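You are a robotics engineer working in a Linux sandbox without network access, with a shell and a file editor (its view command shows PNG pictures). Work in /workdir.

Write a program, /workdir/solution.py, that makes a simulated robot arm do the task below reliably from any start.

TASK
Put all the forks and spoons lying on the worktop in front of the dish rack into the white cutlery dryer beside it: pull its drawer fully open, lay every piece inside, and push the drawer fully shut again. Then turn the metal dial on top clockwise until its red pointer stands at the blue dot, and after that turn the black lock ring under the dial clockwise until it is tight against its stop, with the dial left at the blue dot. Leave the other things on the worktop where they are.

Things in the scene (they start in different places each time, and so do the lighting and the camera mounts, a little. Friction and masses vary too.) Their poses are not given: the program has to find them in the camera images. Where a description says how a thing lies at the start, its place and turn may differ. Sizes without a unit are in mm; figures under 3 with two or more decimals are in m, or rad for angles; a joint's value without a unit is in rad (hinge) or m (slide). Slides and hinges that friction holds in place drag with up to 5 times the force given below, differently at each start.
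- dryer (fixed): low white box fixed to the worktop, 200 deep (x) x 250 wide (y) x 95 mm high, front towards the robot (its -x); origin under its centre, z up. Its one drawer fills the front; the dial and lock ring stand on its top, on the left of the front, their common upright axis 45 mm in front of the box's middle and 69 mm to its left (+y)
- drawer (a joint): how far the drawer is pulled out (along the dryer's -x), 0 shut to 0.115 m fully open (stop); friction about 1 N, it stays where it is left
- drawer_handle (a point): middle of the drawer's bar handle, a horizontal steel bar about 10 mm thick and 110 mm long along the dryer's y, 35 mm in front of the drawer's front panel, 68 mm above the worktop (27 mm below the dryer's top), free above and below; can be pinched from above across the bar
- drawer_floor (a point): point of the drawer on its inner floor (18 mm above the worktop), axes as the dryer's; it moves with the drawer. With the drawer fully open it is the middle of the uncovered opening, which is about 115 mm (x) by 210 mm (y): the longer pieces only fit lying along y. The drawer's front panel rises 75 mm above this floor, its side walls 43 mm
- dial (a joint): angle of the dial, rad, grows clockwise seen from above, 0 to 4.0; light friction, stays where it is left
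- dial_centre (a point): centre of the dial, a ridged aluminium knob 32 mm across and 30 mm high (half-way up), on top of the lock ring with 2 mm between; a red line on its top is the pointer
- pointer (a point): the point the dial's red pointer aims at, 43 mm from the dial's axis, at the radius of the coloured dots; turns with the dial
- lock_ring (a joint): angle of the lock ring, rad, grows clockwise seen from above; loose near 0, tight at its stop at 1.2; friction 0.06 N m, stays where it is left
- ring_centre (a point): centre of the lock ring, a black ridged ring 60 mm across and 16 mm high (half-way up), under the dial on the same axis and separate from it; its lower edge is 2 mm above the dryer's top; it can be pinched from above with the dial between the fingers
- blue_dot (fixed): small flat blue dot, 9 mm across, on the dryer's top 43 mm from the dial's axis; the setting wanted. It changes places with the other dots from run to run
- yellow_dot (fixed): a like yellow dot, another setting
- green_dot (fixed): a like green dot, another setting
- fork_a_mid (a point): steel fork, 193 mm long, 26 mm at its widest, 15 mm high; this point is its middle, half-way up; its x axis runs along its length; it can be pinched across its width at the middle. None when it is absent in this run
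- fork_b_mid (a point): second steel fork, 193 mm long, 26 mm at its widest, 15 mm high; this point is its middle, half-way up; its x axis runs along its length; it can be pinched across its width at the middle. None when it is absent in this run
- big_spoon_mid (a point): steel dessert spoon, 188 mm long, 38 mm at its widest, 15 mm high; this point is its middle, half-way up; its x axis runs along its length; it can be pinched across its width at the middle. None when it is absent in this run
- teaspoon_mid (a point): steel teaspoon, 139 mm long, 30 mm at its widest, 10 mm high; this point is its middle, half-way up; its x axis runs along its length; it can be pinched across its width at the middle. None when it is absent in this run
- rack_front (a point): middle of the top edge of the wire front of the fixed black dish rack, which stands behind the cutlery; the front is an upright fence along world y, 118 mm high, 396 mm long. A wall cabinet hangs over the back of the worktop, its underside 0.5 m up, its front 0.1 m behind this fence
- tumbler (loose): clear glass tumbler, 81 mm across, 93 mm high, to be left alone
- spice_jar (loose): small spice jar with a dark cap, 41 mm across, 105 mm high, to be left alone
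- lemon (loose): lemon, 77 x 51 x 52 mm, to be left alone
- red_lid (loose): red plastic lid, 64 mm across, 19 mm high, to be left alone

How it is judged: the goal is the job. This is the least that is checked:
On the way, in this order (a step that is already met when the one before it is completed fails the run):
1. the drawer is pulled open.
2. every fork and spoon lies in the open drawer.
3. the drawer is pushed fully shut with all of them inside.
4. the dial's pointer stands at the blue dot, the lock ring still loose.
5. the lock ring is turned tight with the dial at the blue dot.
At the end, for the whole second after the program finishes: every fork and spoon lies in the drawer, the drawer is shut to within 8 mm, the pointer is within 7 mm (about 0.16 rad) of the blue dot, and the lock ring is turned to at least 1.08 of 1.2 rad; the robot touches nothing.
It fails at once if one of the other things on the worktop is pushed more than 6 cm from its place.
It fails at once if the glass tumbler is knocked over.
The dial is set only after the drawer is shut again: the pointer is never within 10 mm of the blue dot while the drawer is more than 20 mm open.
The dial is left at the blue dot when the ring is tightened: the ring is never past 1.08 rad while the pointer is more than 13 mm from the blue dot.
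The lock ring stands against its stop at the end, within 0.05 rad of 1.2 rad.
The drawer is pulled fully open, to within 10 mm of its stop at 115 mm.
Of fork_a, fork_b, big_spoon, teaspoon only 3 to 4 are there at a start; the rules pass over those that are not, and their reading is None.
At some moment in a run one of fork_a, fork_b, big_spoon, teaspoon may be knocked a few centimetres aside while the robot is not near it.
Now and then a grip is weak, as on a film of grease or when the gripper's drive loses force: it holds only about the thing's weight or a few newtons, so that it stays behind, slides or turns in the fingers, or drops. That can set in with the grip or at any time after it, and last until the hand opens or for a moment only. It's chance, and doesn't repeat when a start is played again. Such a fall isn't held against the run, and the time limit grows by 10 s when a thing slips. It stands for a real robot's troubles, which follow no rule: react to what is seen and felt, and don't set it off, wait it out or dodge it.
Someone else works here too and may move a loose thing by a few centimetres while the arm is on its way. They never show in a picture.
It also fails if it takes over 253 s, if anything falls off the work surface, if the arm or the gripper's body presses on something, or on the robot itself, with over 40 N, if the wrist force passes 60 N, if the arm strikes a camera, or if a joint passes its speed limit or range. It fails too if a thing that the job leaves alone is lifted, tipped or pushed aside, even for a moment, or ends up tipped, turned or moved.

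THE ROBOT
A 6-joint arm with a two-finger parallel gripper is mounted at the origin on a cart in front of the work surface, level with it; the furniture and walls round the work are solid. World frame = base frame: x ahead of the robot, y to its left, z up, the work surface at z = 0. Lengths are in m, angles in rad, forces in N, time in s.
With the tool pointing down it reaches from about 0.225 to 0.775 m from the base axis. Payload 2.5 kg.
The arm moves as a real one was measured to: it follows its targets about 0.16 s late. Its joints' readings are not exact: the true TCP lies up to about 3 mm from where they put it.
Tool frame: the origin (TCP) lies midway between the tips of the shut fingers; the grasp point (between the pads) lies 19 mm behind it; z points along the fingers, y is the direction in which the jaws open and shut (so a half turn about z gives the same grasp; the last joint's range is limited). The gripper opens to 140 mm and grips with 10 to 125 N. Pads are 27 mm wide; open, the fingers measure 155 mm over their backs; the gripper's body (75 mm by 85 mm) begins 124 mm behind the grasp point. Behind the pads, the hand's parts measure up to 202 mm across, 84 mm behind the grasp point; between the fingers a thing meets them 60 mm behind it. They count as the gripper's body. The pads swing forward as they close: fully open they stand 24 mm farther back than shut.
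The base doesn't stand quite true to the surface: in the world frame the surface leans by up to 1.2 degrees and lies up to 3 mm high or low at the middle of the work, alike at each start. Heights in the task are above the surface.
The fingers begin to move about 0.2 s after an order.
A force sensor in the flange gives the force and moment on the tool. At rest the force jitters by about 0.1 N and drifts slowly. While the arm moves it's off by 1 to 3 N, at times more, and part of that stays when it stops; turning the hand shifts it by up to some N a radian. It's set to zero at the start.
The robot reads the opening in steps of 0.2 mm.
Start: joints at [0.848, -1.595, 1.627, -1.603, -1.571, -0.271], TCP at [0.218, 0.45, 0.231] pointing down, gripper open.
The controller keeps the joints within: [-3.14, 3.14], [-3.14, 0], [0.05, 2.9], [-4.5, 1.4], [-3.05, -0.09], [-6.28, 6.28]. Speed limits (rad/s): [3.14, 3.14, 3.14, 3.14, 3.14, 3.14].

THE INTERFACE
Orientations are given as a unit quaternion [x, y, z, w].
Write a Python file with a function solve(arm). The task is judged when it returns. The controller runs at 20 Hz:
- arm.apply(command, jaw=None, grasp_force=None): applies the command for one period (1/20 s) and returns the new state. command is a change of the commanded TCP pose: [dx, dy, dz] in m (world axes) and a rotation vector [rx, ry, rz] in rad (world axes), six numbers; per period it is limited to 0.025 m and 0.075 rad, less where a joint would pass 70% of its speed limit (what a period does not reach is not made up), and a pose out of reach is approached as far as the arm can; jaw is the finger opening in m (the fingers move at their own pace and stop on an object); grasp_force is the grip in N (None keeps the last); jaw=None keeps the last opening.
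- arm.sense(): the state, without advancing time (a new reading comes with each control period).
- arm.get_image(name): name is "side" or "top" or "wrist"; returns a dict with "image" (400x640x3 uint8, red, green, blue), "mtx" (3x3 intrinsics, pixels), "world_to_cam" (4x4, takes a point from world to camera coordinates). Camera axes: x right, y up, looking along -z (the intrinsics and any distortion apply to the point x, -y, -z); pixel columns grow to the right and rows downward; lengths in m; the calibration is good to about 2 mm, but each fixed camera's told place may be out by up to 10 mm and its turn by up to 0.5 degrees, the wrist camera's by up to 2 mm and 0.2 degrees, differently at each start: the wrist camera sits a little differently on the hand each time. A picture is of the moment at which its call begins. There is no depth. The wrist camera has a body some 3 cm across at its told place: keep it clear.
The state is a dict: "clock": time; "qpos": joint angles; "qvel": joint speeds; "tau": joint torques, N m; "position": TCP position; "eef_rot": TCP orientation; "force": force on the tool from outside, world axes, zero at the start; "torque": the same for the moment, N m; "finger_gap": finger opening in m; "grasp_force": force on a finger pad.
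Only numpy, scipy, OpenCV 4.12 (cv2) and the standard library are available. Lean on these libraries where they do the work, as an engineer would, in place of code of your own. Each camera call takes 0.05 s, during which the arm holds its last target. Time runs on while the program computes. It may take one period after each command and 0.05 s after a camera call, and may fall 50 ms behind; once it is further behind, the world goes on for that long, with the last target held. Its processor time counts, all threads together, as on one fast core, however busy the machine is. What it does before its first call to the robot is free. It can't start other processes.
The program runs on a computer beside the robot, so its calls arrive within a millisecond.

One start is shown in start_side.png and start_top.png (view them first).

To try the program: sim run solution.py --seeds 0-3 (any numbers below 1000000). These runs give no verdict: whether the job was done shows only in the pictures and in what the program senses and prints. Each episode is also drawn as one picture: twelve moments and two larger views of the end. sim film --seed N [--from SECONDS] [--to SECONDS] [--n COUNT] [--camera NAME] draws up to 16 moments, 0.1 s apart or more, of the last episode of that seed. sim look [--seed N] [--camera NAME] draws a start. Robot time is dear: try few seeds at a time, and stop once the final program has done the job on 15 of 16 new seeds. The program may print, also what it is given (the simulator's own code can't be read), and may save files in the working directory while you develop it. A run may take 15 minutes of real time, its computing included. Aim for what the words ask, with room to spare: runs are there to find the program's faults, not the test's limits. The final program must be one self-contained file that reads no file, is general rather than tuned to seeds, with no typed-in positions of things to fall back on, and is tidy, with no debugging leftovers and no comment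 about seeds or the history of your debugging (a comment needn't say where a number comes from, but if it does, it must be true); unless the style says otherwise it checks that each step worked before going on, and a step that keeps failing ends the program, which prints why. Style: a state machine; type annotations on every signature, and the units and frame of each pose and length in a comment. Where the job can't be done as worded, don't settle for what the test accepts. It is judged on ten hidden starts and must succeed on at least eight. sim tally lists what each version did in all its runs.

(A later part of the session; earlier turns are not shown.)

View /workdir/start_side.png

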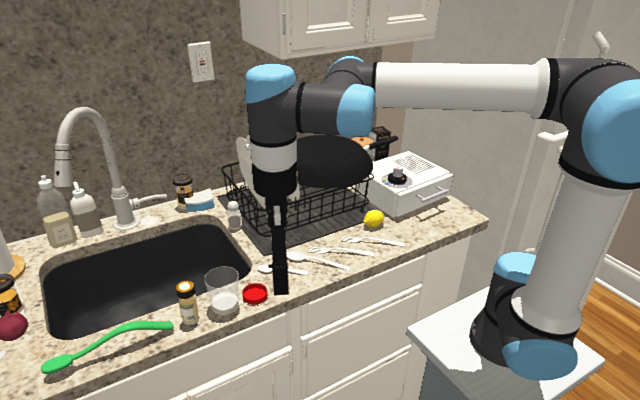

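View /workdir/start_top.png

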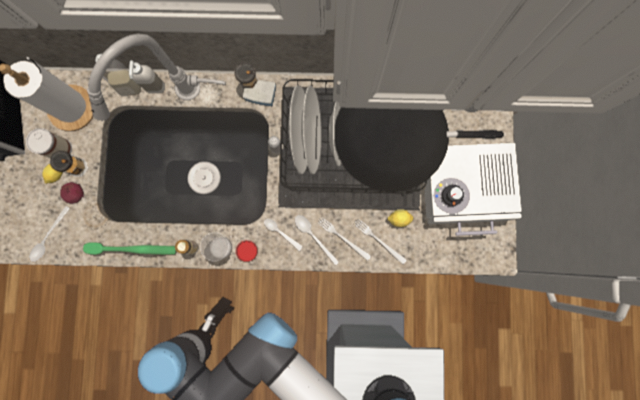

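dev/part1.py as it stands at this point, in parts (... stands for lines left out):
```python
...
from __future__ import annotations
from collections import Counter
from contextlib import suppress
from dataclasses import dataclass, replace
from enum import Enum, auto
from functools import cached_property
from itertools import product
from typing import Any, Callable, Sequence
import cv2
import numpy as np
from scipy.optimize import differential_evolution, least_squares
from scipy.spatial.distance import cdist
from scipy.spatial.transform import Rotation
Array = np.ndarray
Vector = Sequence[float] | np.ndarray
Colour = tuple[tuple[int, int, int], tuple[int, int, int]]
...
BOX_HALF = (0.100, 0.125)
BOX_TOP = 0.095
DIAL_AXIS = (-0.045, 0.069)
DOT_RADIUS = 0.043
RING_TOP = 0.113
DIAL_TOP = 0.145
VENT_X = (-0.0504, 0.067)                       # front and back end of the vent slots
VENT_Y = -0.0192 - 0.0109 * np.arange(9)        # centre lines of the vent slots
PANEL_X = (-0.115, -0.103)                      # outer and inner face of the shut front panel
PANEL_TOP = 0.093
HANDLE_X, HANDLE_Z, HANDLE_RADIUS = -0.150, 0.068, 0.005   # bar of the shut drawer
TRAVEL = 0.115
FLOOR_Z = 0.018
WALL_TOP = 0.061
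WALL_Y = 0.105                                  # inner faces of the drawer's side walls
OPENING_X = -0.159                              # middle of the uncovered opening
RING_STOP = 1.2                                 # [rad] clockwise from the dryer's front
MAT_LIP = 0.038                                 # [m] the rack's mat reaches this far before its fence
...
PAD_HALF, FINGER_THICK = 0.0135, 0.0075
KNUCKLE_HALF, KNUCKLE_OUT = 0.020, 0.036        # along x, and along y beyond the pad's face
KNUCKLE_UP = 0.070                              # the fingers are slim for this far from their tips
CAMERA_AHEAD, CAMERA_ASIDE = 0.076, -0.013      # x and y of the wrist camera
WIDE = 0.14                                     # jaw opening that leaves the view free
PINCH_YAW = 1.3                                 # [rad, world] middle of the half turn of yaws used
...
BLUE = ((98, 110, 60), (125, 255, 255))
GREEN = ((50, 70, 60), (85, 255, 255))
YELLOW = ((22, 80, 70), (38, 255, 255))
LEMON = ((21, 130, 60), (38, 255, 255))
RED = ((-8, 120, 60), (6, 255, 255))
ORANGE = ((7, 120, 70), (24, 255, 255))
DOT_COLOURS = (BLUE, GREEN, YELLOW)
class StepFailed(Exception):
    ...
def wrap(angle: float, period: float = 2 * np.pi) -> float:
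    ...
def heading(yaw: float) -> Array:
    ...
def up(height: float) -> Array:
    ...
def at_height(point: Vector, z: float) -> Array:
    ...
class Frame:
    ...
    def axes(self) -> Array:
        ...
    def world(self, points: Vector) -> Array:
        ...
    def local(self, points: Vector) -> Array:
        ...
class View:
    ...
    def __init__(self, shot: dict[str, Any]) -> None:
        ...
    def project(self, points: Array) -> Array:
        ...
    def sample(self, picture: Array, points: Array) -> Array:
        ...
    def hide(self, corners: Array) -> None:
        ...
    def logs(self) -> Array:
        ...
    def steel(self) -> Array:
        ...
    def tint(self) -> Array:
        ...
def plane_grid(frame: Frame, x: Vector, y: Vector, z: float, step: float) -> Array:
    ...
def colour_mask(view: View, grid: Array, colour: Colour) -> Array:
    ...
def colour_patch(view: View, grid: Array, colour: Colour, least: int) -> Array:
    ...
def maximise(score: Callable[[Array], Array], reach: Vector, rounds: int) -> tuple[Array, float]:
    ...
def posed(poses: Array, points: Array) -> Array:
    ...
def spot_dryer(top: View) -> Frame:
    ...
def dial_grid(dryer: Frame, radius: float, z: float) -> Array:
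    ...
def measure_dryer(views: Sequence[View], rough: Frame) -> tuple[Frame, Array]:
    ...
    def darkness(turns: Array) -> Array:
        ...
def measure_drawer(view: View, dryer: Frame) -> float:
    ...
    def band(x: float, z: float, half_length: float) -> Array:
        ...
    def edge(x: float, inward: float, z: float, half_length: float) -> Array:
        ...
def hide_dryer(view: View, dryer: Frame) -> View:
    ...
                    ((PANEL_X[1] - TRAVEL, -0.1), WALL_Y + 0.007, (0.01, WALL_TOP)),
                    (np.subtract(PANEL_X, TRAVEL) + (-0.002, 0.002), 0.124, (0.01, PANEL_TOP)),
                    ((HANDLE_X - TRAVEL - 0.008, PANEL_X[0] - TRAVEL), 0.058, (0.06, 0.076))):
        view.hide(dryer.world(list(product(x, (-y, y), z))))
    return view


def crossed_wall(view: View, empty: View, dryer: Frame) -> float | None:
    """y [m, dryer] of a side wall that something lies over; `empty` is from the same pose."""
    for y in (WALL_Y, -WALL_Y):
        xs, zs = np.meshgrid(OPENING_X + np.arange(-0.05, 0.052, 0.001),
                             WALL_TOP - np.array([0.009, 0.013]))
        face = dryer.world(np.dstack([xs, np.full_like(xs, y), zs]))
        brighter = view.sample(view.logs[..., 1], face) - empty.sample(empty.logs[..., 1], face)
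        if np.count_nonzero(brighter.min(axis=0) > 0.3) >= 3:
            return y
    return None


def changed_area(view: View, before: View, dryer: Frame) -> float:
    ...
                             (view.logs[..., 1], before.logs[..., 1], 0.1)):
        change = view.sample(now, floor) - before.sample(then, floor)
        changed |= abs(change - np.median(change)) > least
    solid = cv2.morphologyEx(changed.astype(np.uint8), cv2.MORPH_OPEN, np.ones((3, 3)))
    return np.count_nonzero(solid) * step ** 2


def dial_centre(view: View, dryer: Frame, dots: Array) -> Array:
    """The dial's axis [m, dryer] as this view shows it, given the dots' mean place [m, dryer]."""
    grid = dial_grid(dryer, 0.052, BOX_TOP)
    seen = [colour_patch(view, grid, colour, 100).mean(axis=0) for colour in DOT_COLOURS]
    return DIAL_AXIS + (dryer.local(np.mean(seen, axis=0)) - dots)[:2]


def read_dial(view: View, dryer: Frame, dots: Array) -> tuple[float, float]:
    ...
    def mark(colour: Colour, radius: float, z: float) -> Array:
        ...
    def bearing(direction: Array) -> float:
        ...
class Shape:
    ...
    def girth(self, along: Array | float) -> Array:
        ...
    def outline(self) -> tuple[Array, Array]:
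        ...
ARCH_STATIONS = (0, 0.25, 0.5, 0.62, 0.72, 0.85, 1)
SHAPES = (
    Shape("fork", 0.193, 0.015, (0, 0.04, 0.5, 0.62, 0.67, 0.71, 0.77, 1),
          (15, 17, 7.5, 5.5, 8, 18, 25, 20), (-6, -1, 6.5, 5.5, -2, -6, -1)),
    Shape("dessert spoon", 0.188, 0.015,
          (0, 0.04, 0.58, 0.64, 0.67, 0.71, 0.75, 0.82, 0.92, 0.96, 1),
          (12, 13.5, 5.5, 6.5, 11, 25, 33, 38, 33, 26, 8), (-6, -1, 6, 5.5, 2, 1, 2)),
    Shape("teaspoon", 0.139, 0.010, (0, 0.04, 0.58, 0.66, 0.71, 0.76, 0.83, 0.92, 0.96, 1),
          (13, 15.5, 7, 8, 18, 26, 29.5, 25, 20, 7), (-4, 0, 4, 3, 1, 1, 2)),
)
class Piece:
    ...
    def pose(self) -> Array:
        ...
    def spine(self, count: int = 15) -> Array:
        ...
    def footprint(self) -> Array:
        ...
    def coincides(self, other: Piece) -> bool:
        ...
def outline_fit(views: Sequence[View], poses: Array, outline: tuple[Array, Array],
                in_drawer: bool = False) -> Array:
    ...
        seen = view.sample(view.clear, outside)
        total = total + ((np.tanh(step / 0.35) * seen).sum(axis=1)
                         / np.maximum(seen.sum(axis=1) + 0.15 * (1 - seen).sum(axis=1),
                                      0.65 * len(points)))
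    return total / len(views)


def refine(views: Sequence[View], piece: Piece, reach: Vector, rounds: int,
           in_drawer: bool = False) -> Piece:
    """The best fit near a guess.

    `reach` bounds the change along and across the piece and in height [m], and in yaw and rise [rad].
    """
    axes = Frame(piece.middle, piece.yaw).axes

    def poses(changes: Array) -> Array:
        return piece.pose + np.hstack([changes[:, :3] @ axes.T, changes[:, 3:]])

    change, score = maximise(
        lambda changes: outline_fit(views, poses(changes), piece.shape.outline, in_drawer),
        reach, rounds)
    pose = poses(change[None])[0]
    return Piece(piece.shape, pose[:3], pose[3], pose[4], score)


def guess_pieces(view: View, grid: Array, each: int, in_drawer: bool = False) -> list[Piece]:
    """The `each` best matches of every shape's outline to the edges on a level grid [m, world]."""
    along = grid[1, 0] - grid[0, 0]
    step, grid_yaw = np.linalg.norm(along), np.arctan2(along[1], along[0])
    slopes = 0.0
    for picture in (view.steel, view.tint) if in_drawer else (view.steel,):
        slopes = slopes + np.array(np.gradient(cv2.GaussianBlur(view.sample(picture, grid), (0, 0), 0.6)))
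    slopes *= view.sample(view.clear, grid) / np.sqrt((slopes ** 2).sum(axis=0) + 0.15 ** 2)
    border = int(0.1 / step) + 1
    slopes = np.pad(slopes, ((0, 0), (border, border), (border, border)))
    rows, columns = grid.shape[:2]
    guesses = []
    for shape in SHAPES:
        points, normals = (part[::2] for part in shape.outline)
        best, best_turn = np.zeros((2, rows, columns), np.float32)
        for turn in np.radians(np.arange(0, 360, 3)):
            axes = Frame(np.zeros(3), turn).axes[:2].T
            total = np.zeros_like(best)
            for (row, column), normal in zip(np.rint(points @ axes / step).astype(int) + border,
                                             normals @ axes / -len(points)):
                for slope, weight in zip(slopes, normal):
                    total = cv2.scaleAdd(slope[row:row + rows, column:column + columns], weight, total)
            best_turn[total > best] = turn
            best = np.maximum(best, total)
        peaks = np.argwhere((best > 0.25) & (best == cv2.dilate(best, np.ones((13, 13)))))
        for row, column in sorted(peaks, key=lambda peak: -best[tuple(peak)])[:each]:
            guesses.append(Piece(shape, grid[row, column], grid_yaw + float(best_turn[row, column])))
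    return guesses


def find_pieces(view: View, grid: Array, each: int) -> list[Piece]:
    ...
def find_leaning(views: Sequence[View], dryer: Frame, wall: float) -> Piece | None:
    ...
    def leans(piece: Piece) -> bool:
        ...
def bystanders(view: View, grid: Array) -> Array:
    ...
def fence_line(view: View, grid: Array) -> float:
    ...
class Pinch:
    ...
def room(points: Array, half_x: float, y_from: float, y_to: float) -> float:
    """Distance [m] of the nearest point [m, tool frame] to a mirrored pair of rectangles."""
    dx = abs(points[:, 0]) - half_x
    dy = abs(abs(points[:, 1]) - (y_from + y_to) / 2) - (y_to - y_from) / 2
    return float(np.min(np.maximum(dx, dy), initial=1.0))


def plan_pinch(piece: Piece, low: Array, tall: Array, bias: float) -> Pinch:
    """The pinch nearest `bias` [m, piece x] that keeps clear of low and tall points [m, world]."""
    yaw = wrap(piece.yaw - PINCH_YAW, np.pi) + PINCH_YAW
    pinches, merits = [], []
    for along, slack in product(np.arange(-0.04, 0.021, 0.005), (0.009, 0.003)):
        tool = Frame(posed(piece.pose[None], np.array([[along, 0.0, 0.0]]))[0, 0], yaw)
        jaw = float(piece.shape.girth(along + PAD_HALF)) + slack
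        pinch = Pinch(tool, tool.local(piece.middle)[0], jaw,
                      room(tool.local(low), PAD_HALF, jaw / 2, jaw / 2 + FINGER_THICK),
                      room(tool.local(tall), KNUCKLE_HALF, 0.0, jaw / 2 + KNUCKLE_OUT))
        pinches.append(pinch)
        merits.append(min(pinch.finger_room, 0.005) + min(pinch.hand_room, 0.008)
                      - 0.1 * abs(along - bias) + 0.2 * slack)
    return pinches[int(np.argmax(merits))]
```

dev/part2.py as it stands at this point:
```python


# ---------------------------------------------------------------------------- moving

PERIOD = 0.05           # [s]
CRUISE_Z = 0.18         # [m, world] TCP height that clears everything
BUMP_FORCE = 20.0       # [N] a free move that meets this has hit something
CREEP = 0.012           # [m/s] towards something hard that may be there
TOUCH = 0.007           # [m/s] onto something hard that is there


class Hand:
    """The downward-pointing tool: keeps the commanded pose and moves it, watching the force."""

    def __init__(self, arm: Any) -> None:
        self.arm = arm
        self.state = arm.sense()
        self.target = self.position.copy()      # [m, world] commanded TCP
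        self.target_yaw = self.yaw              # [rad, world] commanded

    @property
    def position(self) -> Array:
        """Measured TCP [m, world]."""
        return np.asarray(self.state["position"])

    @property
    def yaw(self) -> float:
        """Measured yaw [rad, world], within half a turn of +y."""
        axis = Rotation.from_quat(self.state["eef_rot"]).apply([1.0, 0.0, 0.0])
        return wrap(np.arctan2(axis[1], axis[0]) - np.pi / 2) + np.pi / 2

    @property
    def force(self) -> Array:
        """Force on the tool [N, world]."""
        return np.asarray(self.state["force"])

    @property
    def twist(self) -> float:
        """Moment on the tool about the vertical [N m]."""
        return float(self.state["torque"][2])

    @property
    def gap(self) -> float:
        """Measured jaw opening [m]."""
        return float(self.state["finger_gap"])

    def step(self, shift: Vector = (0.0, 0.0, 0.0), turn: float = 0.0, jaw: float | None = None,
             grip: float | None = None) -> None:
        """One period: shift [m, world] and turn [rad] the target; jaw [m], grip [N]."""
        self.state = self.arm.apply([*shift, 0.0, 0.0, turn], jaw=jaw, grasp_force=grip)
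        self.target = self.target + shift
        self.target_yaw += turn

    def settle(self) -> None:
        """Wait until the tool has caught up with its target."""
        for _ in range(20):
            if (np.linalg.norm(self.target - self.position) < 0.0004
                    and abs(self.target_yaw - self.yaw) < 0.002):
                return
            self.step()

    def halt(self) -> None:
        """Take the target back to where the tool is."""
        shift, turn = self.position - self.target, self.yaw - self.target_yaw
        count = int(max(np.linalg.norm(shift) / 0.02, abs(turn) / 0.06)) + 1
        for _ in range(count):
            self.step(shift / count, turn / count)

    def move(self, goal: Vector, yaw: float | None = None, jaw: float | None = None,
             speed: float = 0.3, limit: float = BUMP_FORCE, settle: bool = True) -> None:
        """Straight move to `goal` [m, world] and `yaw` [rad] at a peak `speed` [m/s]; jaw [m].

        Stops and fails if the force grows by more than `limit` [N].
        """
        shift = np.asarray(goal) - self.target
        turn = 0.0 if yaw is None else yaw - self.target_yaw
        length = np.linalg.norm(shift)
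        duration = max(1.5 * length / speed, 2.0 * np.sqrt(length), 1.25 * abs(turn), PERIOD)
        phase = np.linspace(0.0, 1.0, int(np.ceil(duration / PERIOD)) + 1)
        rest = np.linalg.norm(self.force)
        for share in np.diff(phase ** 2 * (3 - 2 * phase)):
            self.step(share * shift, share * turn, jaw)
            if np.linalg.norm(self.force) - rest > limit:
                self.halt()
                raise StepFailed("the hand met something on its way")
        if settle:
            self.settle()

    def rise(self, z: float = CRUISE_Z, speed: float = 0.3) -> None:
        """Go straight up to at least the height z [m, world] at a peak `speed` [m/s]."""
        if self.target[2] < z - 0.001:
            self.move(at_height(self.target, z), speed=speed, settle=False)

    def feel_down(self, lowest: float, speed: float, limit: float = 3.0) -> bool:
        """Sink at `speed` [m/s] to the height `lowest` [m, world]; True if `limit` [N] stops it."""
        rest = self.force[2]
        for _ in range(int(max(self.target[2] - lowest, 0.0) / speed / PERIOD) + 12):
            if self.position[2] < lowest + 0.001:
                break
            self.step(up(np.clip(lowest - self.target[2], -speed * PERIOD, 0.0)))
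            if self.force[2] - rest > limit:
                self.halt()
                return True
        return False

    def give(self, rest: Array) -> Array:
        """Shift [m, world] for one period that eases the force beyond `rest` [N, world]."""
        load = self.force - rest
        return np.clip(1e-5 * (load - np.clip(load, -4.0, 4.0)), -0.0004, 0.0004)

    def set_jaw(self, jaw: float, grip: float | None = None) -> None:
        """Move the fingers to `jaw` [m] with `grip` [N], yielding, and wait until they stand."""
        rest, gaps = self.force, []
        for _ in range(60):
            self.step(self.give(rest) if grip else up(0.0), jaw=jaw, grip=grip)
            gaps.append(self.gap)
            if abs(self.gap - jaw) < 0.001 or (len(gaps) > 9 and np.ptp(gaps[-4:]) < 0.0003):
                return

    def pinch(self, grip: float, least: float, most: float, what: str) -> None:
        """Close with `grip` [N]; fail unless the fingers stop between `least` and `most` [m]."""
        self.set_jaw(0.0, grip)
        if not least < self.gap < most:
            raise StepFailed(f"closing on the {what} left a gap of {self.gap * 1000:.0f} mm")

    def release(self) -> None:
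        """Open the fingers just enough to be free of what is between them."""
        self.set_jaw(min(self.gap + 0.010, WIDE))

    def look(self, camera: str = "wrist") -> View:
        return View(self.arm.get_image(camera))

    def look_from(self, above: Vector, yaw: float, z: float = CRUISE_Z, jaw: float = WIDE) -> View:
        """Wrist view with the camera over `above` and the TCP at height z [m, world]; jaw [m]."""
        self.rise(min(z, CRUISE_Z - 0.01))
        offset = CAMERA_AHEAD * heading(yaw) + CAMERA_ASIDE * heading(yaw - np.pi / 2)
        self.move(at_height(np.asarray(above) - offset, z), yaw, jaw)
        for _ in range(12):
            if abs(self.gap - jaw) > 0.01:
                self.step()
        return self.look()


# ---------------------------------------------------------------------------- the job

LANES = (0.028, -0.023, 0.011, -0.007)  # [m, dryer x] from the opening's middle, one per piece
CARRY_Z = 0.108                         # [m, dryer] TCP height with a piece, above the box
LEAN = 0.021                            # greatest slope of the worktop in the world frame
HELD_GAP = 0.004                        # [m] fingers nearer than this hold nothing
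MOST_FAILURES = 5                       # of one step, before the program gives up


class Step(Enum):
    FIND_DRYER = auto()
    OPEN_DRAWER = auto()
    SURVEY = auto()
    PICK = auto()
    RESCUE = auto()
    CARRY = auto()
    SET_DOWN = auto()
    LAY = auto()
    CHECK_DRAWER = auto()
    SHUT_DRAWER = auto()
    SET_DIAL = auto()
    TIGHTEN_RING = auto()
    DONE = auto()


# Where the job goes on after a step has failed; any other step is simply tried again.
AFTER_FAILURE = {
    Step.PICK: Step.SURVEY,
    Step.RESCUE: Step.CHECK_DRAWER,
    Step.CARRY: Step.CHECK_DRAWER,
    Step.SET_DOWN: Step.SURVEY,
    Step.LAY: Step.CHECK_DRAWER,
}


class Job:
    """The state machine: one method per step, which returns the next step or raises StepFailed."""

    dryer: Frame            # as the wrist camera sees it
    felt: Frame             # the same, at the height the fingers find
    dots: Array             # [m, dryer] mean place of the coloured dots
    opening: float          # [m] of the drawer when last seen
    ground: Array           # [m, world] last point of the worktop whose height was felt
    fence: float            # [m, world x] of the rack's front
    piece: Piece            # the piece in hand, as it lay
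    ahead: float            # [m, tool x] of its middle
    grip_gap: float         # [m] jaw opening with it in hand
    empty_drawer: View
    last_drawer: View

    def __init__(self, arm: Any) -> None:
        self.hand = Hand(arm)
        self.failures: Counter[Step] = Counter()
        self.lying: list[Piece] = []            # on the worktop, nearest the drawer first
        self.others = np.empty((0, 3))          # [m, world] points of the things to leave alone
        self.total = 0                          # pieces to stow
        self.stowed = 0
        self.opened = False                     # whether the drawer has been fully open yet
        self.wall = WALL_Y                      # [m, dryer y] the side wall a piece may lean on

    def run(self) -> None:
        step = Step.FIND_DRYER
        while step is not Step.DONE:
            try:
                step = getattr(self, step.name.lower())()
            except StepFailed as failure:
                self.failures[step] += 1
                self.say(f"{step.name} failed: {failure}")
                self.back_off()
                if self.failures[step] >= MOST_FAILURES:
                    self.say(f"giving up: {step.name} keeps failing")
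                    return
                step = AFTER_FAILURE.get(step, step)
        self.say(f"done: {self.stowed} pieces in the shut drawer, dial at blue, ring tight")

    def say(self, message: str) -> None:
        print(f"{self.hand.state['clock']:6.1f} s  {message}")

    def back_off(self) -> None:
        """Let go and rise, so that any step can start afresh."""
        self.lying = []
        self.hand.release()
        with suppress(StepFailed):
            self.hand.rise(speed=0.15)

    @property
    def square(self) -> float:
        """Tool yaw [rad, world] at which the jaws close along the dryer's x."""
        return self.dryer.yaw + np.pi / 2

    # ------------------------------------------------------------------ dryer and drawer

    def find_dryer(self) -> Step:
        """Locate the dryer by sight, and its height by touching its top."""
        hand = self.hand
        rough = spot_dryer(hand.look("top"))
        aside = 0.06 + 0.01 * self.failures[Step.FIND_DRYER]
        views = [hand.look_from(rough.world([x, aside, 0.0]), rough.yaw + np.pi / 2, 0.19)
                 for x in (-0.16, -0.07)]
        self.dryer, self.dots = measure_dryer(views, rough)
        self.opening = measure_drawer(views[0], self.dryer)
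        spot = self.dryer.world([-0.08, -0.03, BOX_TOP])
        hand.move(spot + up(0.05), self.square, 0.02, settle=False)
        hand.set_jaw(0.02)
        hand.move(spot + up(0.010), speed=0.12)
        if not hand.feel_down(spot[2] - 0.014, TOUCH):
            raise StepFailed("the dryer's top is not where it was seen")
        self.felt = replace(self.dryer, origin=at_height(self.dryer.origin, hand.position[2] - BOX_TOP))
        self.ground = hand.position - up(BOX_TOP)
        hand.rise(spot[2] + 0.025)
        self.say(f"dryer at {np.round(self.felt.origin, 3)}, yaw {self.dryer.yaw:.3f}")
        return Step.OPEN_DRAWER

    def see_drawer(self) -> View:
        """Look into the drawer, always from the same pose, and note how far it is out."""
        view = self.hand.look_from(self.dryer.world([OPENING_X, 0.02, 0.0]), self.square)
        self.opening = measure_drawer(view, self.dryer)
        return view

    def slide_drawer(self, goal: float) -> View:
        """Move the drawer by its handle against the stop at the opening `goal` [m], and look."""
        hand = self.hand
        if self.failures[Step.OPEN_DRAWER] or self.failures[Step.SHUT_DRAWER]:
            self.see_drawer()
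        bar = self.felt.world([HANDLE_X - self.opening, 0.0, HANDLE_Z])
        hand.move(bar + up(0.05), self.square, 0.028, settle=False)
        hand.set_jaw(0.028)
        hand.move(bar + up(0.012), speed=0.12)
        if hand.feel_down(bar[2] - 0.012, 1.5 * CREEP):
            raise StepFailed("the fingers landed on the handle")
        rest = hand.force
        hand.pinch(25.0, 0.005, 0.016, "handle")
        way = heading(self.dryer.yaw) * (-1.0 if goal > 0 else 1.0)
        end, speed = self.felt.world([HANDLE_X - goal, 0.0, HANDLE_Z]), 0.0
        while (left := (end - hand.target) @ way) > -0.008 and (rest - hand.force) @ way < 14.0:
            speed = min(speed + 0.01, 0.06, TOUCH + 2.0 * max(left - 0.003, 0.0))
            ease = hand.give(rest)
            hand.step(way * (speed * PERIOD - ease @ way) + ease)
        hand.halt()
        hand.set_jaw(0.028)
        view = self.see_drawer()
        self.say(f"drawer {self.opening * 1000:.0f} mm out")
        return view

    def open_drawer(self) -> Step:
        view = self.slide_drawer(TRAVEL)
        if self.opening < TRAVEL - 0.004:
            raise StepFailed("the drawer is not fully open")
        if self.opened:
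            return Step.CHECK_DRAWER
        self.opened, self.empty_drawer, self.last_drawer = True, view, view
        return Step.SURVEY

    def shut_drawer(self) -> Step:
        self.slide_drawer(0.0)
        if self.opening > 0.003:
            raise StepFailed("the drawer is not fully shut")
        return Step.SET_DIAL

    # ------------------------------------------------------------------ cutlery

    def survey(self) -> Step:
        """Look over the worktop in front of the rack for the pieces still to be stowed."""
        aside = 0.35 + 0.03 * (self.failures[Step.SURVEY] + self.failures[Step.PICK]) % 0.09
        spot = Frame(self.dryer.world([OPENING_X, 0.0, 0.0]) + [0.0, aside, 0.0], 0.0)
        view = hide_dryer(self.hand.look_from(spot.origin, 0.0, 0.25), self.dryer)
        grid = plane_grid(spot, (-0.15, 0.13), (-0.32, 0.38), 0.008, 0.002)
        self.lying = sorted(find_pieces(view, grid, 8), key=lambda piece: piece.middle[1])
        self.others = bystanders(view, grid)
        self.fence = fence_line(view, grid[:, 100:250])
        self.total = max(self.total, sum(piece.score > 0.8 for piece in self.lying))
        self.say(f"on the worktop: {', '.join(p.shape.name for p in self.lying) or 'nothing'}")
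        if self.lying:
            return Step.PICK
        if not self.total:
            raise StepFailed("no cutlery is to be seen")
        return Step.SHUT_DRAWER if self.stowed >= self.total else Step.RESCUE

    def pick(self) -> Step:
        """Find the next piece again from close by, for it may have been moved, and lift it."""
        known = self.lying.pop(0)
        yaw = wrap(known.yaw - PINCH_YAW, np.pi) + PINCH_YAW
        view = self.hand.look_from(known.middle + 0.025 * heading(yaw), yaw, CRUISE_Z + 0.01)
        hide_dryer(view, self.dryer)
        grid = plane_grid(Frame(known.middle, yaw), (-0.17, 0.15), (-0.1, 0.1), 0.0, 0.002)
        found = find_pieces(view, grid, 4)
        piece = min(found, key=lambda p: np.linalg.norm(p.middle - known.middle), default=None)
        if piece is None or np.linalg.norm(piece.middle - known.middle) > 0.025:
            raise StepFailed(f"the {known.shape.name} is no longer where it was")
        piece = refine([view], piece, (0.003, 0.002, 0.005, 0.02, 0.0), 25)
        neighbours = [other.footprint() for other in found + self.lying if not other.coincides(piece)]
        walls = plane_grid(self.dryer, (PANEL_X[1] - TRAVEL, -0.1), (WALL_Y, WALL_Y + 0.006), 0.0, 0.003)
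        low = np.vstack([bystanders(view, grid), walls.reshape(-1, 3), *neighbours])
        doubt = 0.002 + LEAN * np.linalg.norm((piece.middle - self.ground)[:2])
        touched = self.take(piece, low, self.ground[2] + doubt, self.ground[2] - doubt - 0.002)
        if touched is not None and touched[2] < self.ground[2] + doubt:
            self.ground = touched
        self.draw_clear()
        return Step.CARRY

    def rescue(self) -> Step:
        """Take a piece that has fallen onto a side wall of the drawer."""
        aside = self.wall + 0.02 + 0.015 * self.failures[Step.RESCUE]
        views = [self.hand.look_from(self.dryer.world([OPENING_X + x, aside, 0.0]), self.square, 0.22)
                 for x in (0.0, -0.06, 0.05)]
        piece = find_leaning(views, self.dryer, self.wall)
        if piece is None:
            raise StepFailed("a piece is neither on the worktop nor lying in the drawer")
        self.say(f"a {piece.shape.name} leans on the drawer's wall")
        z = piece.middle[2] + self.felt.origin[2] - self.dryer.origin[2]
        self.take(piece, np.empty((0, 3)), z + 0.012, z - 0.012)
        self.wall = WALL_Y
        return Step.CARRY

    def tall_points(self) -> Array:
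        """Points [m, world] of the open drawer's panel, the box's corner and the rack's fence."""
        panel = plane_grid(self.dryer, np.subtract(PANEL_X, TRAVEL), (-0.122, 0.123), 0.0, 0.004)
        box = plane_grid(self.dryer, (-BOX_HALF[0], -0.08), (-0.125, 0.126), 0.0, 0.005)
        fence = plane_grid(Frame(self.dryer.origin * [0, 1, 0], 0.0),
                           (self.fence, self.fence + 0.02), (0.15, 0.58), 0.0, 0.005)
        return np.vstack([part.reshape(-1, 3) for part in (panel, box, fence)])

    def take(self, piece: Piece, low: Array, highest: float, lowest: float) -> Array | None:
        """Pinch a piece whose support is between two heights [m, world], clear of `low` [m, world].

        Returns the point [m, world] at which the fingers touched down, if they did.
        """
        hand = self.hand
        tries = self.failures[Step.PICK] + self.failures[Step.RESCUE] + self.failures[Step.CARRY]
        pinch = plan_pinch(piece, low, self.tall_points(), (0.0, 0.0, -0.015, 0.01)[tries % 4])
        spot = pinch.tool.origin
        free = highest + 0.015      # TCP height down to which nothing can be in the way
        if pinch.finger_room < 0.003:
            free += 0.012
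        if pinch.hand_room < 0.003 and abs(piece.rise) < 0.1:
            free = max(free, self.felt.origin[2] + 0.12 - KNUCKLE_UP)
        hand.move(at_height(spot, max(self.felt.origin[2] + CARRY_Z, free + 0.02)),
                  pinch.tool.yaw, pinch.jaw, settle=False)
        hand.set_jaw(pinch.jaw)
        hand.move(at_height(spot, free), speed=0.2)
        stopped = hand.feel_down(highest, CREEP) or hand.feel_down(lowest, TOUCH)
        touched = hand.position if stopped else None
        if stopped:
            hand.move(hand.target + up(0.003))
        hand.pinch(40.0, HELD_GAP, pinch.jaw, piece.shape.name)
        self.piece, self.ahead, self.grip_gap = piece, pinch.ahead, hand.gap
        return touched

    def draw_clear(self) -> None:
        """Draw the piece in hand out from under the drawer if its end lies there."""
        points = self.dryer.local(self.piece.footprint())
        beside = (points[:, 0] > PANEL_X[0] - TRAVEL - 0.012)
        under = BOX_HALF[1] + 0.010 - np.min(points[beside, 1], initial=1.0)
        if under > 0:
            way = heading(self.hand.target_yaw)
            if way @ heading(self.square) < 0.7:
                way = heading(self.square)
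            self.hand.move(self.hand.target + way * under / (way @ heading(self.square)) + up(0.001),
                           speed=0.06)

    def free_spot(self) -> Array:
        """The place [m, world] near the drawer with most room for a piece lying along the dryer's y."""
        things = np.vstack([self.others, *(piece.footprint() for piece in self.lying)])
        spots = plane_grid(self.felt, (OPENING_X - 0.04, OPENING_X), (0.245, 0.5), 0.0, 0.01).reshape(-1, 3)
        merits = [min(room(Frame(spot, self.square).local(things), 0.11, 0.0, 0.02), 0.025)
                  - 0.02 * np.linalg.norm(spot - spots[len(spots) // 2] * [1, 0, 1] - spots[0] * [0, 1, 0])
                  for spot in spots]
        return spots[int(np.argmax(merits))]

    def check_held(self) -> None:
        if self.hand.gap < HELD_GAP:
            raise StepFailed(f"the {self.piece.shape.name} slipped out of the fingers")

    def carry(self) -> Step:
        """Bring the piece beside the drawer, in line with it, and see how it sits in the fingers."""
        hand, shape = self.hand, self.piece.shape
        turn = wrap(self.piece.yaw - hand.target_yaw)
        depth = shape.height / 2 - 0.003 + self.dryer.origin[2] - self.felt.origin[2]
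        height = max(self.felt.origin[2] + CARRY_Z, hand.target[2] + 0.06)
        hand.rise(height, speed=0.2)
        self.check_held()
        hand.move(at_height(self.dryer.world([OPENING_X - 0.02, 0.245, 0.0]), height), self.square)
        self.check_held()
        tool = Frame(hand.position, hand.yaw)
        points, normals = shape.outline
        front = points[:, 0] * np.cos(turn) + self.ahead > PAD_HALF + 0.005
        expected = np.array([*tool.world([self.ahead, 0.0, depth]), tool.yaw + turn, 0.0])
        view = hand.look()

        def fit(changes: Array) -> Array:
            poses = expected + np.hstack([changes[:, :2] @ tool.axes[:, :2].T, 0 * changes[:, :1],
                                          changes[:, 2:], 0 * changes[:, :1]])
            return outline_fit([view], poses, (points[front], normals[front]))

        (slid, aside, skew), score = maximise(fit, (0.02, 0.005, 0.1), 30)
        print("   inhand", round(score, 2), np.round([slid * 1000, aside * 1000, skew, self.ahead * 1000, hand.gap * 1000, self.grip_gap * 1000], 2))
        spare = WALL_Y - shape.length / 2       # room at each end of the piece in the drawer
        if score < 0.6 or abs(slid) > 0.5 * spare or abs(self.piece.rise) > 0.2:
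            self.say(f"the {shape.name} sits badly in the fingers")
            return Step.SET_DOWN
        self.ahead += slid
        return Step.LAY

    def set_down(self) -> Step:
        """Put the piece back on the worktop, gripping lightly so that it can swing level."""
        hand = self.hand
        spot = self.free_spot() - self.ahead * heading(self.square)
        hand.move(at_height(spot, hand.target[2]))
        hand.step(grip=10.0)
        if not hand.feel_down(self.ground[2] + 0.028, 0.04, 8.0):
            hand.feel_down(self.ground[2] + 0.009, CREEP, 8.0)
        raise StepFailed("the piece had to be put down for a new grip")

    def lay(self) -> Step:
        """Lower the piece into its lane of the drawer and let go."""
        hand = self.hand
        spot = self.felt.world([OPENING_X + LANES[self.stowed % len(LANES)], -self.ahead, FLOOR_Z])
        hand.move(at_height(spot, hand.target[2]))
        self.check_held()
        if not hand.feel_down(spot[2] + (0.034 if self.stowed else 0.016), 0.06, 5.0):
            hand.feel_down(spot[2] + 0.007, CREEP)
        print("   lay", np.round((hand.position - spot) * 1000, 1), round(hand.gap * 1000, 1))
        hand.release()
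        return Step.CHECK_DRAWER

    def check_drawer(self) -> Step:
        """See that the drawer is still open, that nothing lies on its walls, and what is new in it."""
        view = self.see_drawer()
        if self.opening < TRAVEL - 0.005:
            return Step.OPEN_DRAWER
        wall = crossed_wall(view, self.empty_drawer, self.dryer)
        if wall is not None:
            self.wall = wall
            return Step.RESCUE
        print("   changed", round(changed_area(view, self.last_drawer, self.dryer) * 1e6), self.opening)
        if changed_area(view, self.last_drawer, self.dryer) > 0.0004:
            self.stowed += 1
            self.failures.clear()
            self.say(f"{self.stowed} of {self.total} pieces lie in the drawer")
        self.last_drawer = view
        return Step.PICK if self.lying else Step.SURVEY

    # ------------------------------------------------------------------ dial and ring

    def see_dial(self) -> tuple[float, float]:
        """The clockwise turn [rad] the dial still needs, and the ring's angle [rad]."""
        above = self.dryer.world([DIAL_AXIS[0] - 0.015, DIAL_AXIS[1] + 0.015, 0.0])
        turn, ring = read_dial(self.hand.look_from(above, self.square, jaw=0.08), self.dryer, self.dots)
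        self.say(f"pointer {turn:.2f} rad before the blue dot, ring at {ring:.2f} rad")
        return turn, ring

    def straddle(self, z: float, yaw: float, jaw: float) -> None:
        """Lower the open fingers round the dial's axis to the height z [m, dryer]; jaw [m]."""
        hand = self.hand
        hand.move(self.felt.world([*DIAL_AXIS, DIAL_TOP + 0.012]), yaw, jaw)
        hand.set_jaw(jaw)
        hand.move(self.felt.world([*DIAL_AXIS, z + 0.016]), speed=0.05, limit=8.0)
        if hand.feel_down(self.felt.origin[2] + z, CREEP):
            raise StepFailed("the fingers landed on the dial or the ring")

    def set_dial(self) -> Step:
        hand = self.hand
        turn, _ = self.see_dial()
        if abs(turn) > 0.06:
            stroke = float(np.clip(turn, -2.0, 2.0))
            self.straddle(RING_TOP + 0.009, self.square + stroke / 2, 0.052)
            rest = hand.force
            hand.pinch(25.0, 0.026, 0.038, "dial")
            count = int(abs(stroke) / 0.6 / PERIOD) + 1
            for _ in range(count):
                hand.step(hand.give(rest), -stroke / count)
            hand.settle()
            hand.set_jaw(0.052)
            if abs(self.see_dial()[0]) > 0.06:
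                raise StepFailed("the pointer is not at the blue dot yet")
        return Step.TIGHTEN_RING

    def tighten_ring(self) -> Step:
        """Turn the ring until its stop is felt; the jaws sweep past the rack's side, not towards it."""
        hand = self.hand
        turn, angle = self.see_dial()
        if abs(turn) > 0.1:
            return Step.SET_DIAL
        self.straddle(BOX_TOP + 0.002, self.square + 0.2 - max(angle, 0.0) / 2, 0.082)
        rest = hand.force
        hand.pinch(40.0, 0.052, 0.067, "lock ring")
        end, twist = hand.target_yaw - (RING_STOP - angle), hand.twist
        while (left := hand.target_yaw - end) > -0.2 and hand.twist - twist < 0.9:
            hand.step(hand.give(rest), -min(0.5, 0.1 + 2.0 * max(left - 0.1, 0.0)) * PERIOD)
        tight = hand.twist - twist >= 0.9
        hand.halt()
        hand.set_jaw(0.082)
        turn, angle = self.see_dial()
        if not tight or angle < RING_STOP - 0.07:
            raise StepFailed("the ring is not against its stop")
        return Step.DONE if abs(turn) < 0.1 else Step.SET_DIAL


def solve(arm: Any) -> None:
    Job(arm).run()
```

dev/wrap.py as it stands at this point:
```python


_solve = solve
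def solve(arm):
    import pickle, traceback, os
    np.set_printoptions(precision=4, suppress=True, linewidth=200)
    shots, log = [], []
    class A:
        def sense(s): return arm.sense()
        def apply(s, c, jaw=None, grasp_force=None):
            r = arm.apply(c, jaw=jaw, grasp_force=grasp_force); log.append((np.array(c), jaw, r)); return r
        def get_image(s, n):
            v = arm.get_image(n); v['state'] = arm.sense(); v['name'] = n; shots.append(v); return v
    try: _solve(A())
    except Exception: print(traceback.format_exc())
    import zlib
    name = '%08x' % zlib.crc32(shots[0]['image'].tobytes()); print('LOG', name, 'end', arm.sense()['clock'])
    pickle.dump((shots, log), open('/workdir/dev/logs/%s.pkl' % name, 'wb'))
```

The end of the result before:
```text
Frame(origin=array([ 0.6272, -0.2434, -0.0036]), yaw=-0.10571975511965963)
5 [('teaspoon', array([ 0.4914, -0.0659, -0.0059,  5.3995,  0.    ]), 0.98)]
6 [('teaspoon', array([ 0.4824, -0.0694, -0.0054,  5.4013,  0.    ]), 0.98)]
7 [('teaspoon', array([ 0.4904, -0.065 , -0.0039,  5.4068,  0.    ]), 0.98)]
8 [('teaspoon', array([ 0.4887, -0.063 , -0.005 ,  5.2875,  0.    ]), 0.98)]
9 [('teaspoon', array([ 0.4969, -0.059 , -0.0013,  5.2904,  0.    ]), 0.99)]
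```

```bash
cd /workdir/dev; cat > ed.py <<'E'
class Ed:
    def __init__(s,f): s.f=f; s.t=open(f).read()
    def rep(s,a,b):
        assert s.t.count(a)==1,(a,s.t.count(a)); s.t=s.t.replace(a,b)
    def cut(s,a,b,new):
        i=s.t.index(a); j=s.t.index(b,i); s.t=s.t[:i]+new+s.t[j:]
    def save(s): open(s.f,'w').write(s.t)
E
python3 - <<'E'
from ed import Ed
e=Ed('part1.py')
e.cut('def crossed_wall','def dial_centre','''def changes(view: View, before: View, grid: Array) -> Array:
    """Where on a grid [m, world] two views from the same pose differ, apart from exposure."""
    def change(now: Array, then: Array) -> Array:
        return abs(view.sample(now, grid) - before.sample(then, grid) - np.median((now - then)[::4, ::4]))

    bright = view.sample(view.image[..., 1], grid) > 110    # the tint is too noisy in the dark
    return ((change(view.logs[..., 1], before.logs[..., 1]) > 0.12)
            | (bright & (change(view.tint, before.tint) > 0.3)))


def crossed_wall(view: View, before: View, dryer: Frame) -> float | None:
    """y [m, dryer] of a side wall of the open drawer whose upper edge something now covers."""
    for y in (WALL_Y, -WALL_Y):
        xs, zs = np.meshgrid(OPENING_X + np.arange(-0.05, 0.052, 0.001),
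                             WALL_TOP - np.array([0.006, 0.010, 0.014]))
        face = dryer.world(np.dstack([xs, np.full_like(xs, y), zs]))
        if np.count_nonzero(changes(view, before, face).all(axis=0)) >= 3:
            return y
    return None


def changed_area(view: View, before: View, dryer: Frame) -> float:
    """Area [m^2] of the open drawer's floor that looks different now."""
    step = 0.001
    floor = plane_grid(dryer, (OPENING_X - 0.052, OPENING_X + 0.065), (-0.1, 0.1), FLOOR_Z, step)
    solid = cv2.morphologyEx(changes(view, before, floor).astype(np.uint8), cv2.MORPH_OPEN, np.ones((2, 2)))
    return np.count_nonzero(solid) * step ** 2


''')
e.cut('def refine','def guess_pieces','''def refine(views: Sequence[View], piece: Piece, reach: Vector, rounds: int,
           in_drawer: bool = False, tool: Frame | None = None) -> Piece:
    """The best fit near a guess.

    `reach` bounds the change along and across the piece and in height [m], and in yaw and rise
    [rad]. If the fingers are at the piece, `tool` leaves out the part that they hide.
    """
    axes = Frame(piece.middle, piece.yaw).axes
    points, normals = piece.shape.outline
    if tool is not None:
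        shown = tool.local(posed(piece.pose[None], points)[0])[:, 0] > 0.0
        points, normals = points[shown], normals[shown]

    def poses(steps: Array) -> Array:
        return piece.pose + np.hstack([steps[:, :3] @ axes.T, steps[:, 3:]])

    best, score = maximise(
        lambda steps: outline_fit(views, poses(steps), (points, normals), in_drawer), reach, rounds)
    pose = poses(best[None])[0]
    return Piece(piece.shape, pose[:3], pose[3], pose[4], score)


''')
e.rep("product(np.arange(-0.04, 0.021, 0.005), (0.009, 0.003))","product(np.arange(-0.035, 0.021, 0.005), (0.010, 0.005))")
e.save()
e=Ed('part2.py')
e.cut('    def pinch(','    def release','''    def pinch(self, grip: float, least: float, most: float, what: str) -> None:
        """Close softly, then squeeze with `grip` [N]; the gap must be from `least` to `most` [m]."""
        rest = self.force
        self.set_jaw(0.0, SOFT_GRIP)
        for force in (*np.linspace(SOFT_GRIP, grip, 5), *[grip] * 5):
            if np.linalg.norm(self.force - rest) > 30.0:
                raise StepFailed(f"the fingers jammed on the {what}")
            self.step(self.give(rest), grip=force)
        if not least < self.gap < most:
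            raise StepFailed(f"closing on the {what} left a gap of {self.gap * 1000:.0f} mm")

''')
e.rep("CREEP = ","SOFT_GRIP = 10.0        # [N] the least the gripper holds with\nCREEP = ")
e.rep("hand.step(grip=10.0)","hand.step(grip=SOFT_GRIP)")
e.rep("    empty_drawer: View\n    last_drawer: View\n","")
e.rep("        self.opened = False                     # whether the drawer has been fully open yet\n","        self.last_drawer: View | None = None    # the open drawer with all in it counted\n")
e.rep('''        if self.opened:
            return Step.CHECK_DRAWER
        self.opened, self.empty_drawer, self.last_drawer = True, view, view
''','''        if self.last_drawer is not None:
            return Step.CHECK_DRAWER
        self.last_drawer = view
''')
e.rep("[OPENING_X, 0.02, 0.0]), self.square)","[OPENING_X, 0.03, 0.0]), self.square)")
e.cut('''                self.back_off()
''','        self.say(f"done','''                if step in (Step.CARRY, Step.LAY) and self.hand.gap > HELD_GAP:
                    following = Step.SET_DOWN
                else:
                    following = AFTER_FAILURE.get(step, step)
                    self.back_off()
                if self.failures[step] >= MOST_FAILURES:
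                    self.say(f"giving up: {step.name} keeps failing")
                    return
                step = following
''')
e.cut('    def pick(','        neighbours =','''    def pick(self) -> Step:
        """Find the next piece again from above, for it may have been moved, and take it."""
        piece = self.lying.pop(0)
        for _ in range(3):
            known, yaw = piece, pinch_yaw(piece)
            view = self.hand.look_from(known.middle + 0.025 * heading(yaw), yaw, CRUISE_Z + 0.01)
            grid = plane_grid(Frame(known.middle, yaw), (-0.17, 0.15), (-0.11, 0.11), 0.0, 0.002)
            found = find_pieces(hide_dryer(view, self.dryer), grid, 4)
            if not found:
                raise StepFailed(f"the {known.shape.name} is no longer where it was")
            piece = min(found, key=lambda fit: np.linalg.norm(fit.middle - known.middle))
            if np.linalg.norm(piece.middle - known.middle) < 0.025:
                break
        self.lying = [other for other in self.lying if not other.coincides(piece)]
''')
e.rep("for other in found + self.lying if not other.coincides(piece)]","for other in found if other is not piece]")
e.cut("        spot = pinch.tool.origin\n","        stopped = ",'''        hand.move(at_height(pinch.tool.origin, max(self.felt.origin[2] + CARRY_Z, highest + 0.07)),
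                  pinch.tool.yaw, pinch.jaw, settle=False)
        hand.set_jaw(pinch.jaw)
        hand.move(at_height(pinch.tool.origin, highest + 0.055), speed=0.2)

        # Seen from this near, the error in the camera's aim hardly counts.
        leaning = abs(piece.rise) > 0.0
        near = refine([hand.look()], piece, (0.012, 0.009, 0.0, 0.05, 0.0), 30, leaning, pinch.tool)
        print("   near", near.shape.name, round(near.score, 2), np.round(Frame(piece.middle, pinch.tool.yaw).local(near.middle) * 1000, 1), round(near.yaw - piece.yaw, 3), "pinch", np.round(np.array([pinch.ahead, pinch.jaw, pinch.finger_room, pinch.hand_room]) * 1000, 1))
        if near.score < 0.55:
            raise StepFailed(f"the {piece.shape.name} is not between the fingers")
        spot = pinch.tool.origin + near.middle - piece.middle
        free = highest + 0.014      # TCP height down to which nothing can be in the way
        if pinch.finger_room < 0.002:
            free += 0.012
        if pinch.hand_room < 0.003 and not leaning:
            free = max(free, self.felt.origin[2] + FENCE_TOP - KNUCKLE_UP)
        hand.move(at_height(spot, hand.target[2]), settle=False)
        hand.move(at_height(spot, free), speed=0.15)
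''')
e.rep("hand.move(hand.target + up(0.003))\n        hand.pinch(40.0,","hand.move(hand.target + up(0.0022))\n        print('   touch', touched)\n        hand.pinch(30.0,")
e.rep("self.piece, self.ahead, self.grip_gap = piece, pinch.ahead, hand.gap","self.piece, self.ahead, self.grip_gap = near, pinch.ahead, hand.gap")
e.cut("    def free_spot","    def check_held",'''    def free_spot(self) -> Array:
        """A place [m, world] near the drawer with room for a piece lying along the dryer's y."""
        things = np.vstack([self.others, *(piece.footprint() for piece in self.lying)])
        spots = plane_grid(self.felt, (OPENING_X - 0.04, OPENING_X), (BESIDE_Y, 0.5), 0.0, 0.01)
        return max(spots.reshape(-1, 3), key=lambda spot: (
            min(room(Frame(spot, self.square).local(things), 0.11, 0.0, 0.02), 0.025)
            - 0.02 * np.linalg.norm(spot - spots[1, 0])))

''')
e.cut("    def carry(","    def lay(",'''    def carry(self) -> Step:
        """Bring the piece beside the drawer, in line with it, and see how it sits in the fingers."""
        hand, shape = self.hand, self.piece.shape
        turn = 0.0 if np.cos(self.piece.yaw - hand.target_yaw) > 0 else np.pi
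        height = max(self.felt.origin[2] + CARRY_Z, hand.target[2] + 0.06)
        hand.rise(height, speed=0.2)
        self.check_held()
        hand.move(at_height(self.dryer.world([OPENING_X - 0.02, BESIDE_Y, 0.0]), height), self.square)
        self.check_held()
        if abs(self.piece.rise) > 0.15:
            return Step.SET_DOWN
        tool = Frame(hand.position, hand.yaw)
        above_tips = shape.height / 2 + self.dryer.origin[2] - self.felt.origin[2] - LIFT_OFF
        meant = Piece(shape, tool.world([self.ahead, 0.0, above_tips]), tool.yaw + turn)
        held = refine([hand.look()], meant, (0.02, 0.005, 0.0, 0.1, 0.0), 30, tool=tool)
        ahead = tool.local(held.middle)[0]
        print("   inhand", round(held.score, 2), np.round([*(tool.local(held.middle)[:2] * 1000), self.ahead * 1000, held.yaw - meant.yaw, hand.gap * 1000, self.grip_gap * 1000], 2))
        if held.score < 0.6 or abs(ahead - self.ahead) > (WALL_Y - shape.length / 2) / 2:
            raise StepFailed(f"the {shape.name} has slid or turned in the fingers")
        self.ahead = ahead
        return Step.LAY

    def set_down(self) -> Step:
        """Put the piece back on the worktop for a new grip, so lightly held that it swings level."""
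        hand = self.hand
        hand.rise(self.felt.origin[2] + CARRY_Z, speed=0.1)
        hand.move(at_height(self.free_spot() - self.ahead * heading(self.square), hand.target[2]),
                  self.square)
        hand.step(grip=SOFT_GRIP)
        if not hand.feel_down(self.ground[2] + 0.028, 0.04, 8.0):
            hand.feel_down(self.ground[2] + 0.008, CREEP, 8.0)
        self.back_off()
        return Step.SURVEY

''')
e.rep("up(0.0022)","up(LIFT_OFF)")
e.rep("LEAN = ","BESIDE_Y = 0.245                        # [m, dryer] middle of a piece that waits beside the drawer\nLIFT_OFF = 0.0022                       # [m] of the fingertips over the worktop in a pinch\nLEAN = ")
e.rep('''self.empty_drawer, self.dryer)
        if wall is not None:''','''self.last_drawer, self.dryer)
        if wall is not None and self.failures[Step.RESCUE] < 2:''')
e.save()
e=Ed('part1.py')
e.rep("    yaw = wrap(piece.yaw - PINCH_YAW, np.pi) + PINCH_YAW\n    pinches","    yaw = pinch_yaw(piece)\n    pinches")
e.rep("def plan_pinch",'''def pinch_yaw(piece: Piece) -> float:
    """The tool's yaw [rad, world] that puts the jaws across a piece."""
    return wrap(piece.yaw - PINCH_YAW, np.pi) + PINCH_YAW


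def plan_pinch''')
e.rep("MAT_LIP = ","FENCE_TOP = 0.118                               # [m] height of the rack's front\nMAT_LIP = ")
e.save()
E
sed -i 's/traceback.format_exc()/traceback.format_exc()[-900:]/' wrap.py
cat part1.py part2.py wrap.py > run.py; python3 -m pyflakes run.py 2>/dev/null; cd ..; sim run dev/run.py --seeds 11
```

```text
run.py:1146:5: 'os' imported but unused
seed 11: ran (115.08 s, 3.23 s of it while the program computed)
  peaks (forces smoothed over 0.04 s; joint_speed as a share of its limit): {'wrist_N': 57.37, 'joint_speed': 0.58}; upsets: ['teaspoon knocked at 21.6 s']
  printed:
       9.1 s  dryer at [ 0.627 -0.243 -0.007], yaw -0.106
      18.6 s  drawer 114 mm out
      20.9 s  on the worktop: teaspoon, dessert spoon, fork
       near teaspoon 0.99 [-1.6  1.6  0. ] -0.012 pinch [ 0.  35.4  5.1 19.8]
       touch [ 0.4902 -0.0674 -0.0036]
       inhand 0.98 [ 2.81 -0.56  0.   -0.01 22.37 22.37]
       lay [ 0.2 -0.1  8.2] 22.4
       changed 681 0.1137500000000001
      41.0 s  1 of 3 pieces lie in the drawer
       near dessert spoon 0.97 [ 0.3 -0.   0. ] 0.006 pinch [  0.   40.2 161.1  62.8]
       touch [ 0.4565  0.1407 -0.004 ]
       inhand 0.93 [ 0.3  -0.97  0.    0.01 26.44 26.44]
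       lay [-0.   0.   7.7] 26.4
       changed 2412 0.1137500000000001
      59.1 s  2 of 3 pieces lie in the drawer
       near fork 0.92 [-0.4  0.4  0. ] -0.003 pinch [ 0.  32.8 45.9 52. ]
       touch [ 0.4695  0.3247 -0.0025]
       inhand 0.87 [ 1.43 -0.67  0.    0.   19.66 19.66]
       lay [ 0.3 -0.3 10.5] 19.7
       changed 2141 0.1137500000000001
      77.9 s  3 of 3 pieces lie in the drawer
      80.3 s  on the worktop: nothing
      91.3 s  drawer -1 mm out
      92.4 s  pointer 1.33 rad before the blue dot, ring at 0.06 rad
     102.2 s  pointer -0.01 rad before the blue dot, ring at 0.06 rad
     102.3 s  pointer -0.00 rad before the blue dot, ring at 0.06 rad
     113.7 s  pointer -0.01 rad before the blue dot, ring at 1.21 rad
     113.7 s  done: 3 pieces in the shut drawer, dial at blue, ring tight
    LOG f447620b end 113.7083
seed 11 drawn, picture: /workdir/pics/film_10_11.png
1 run
```

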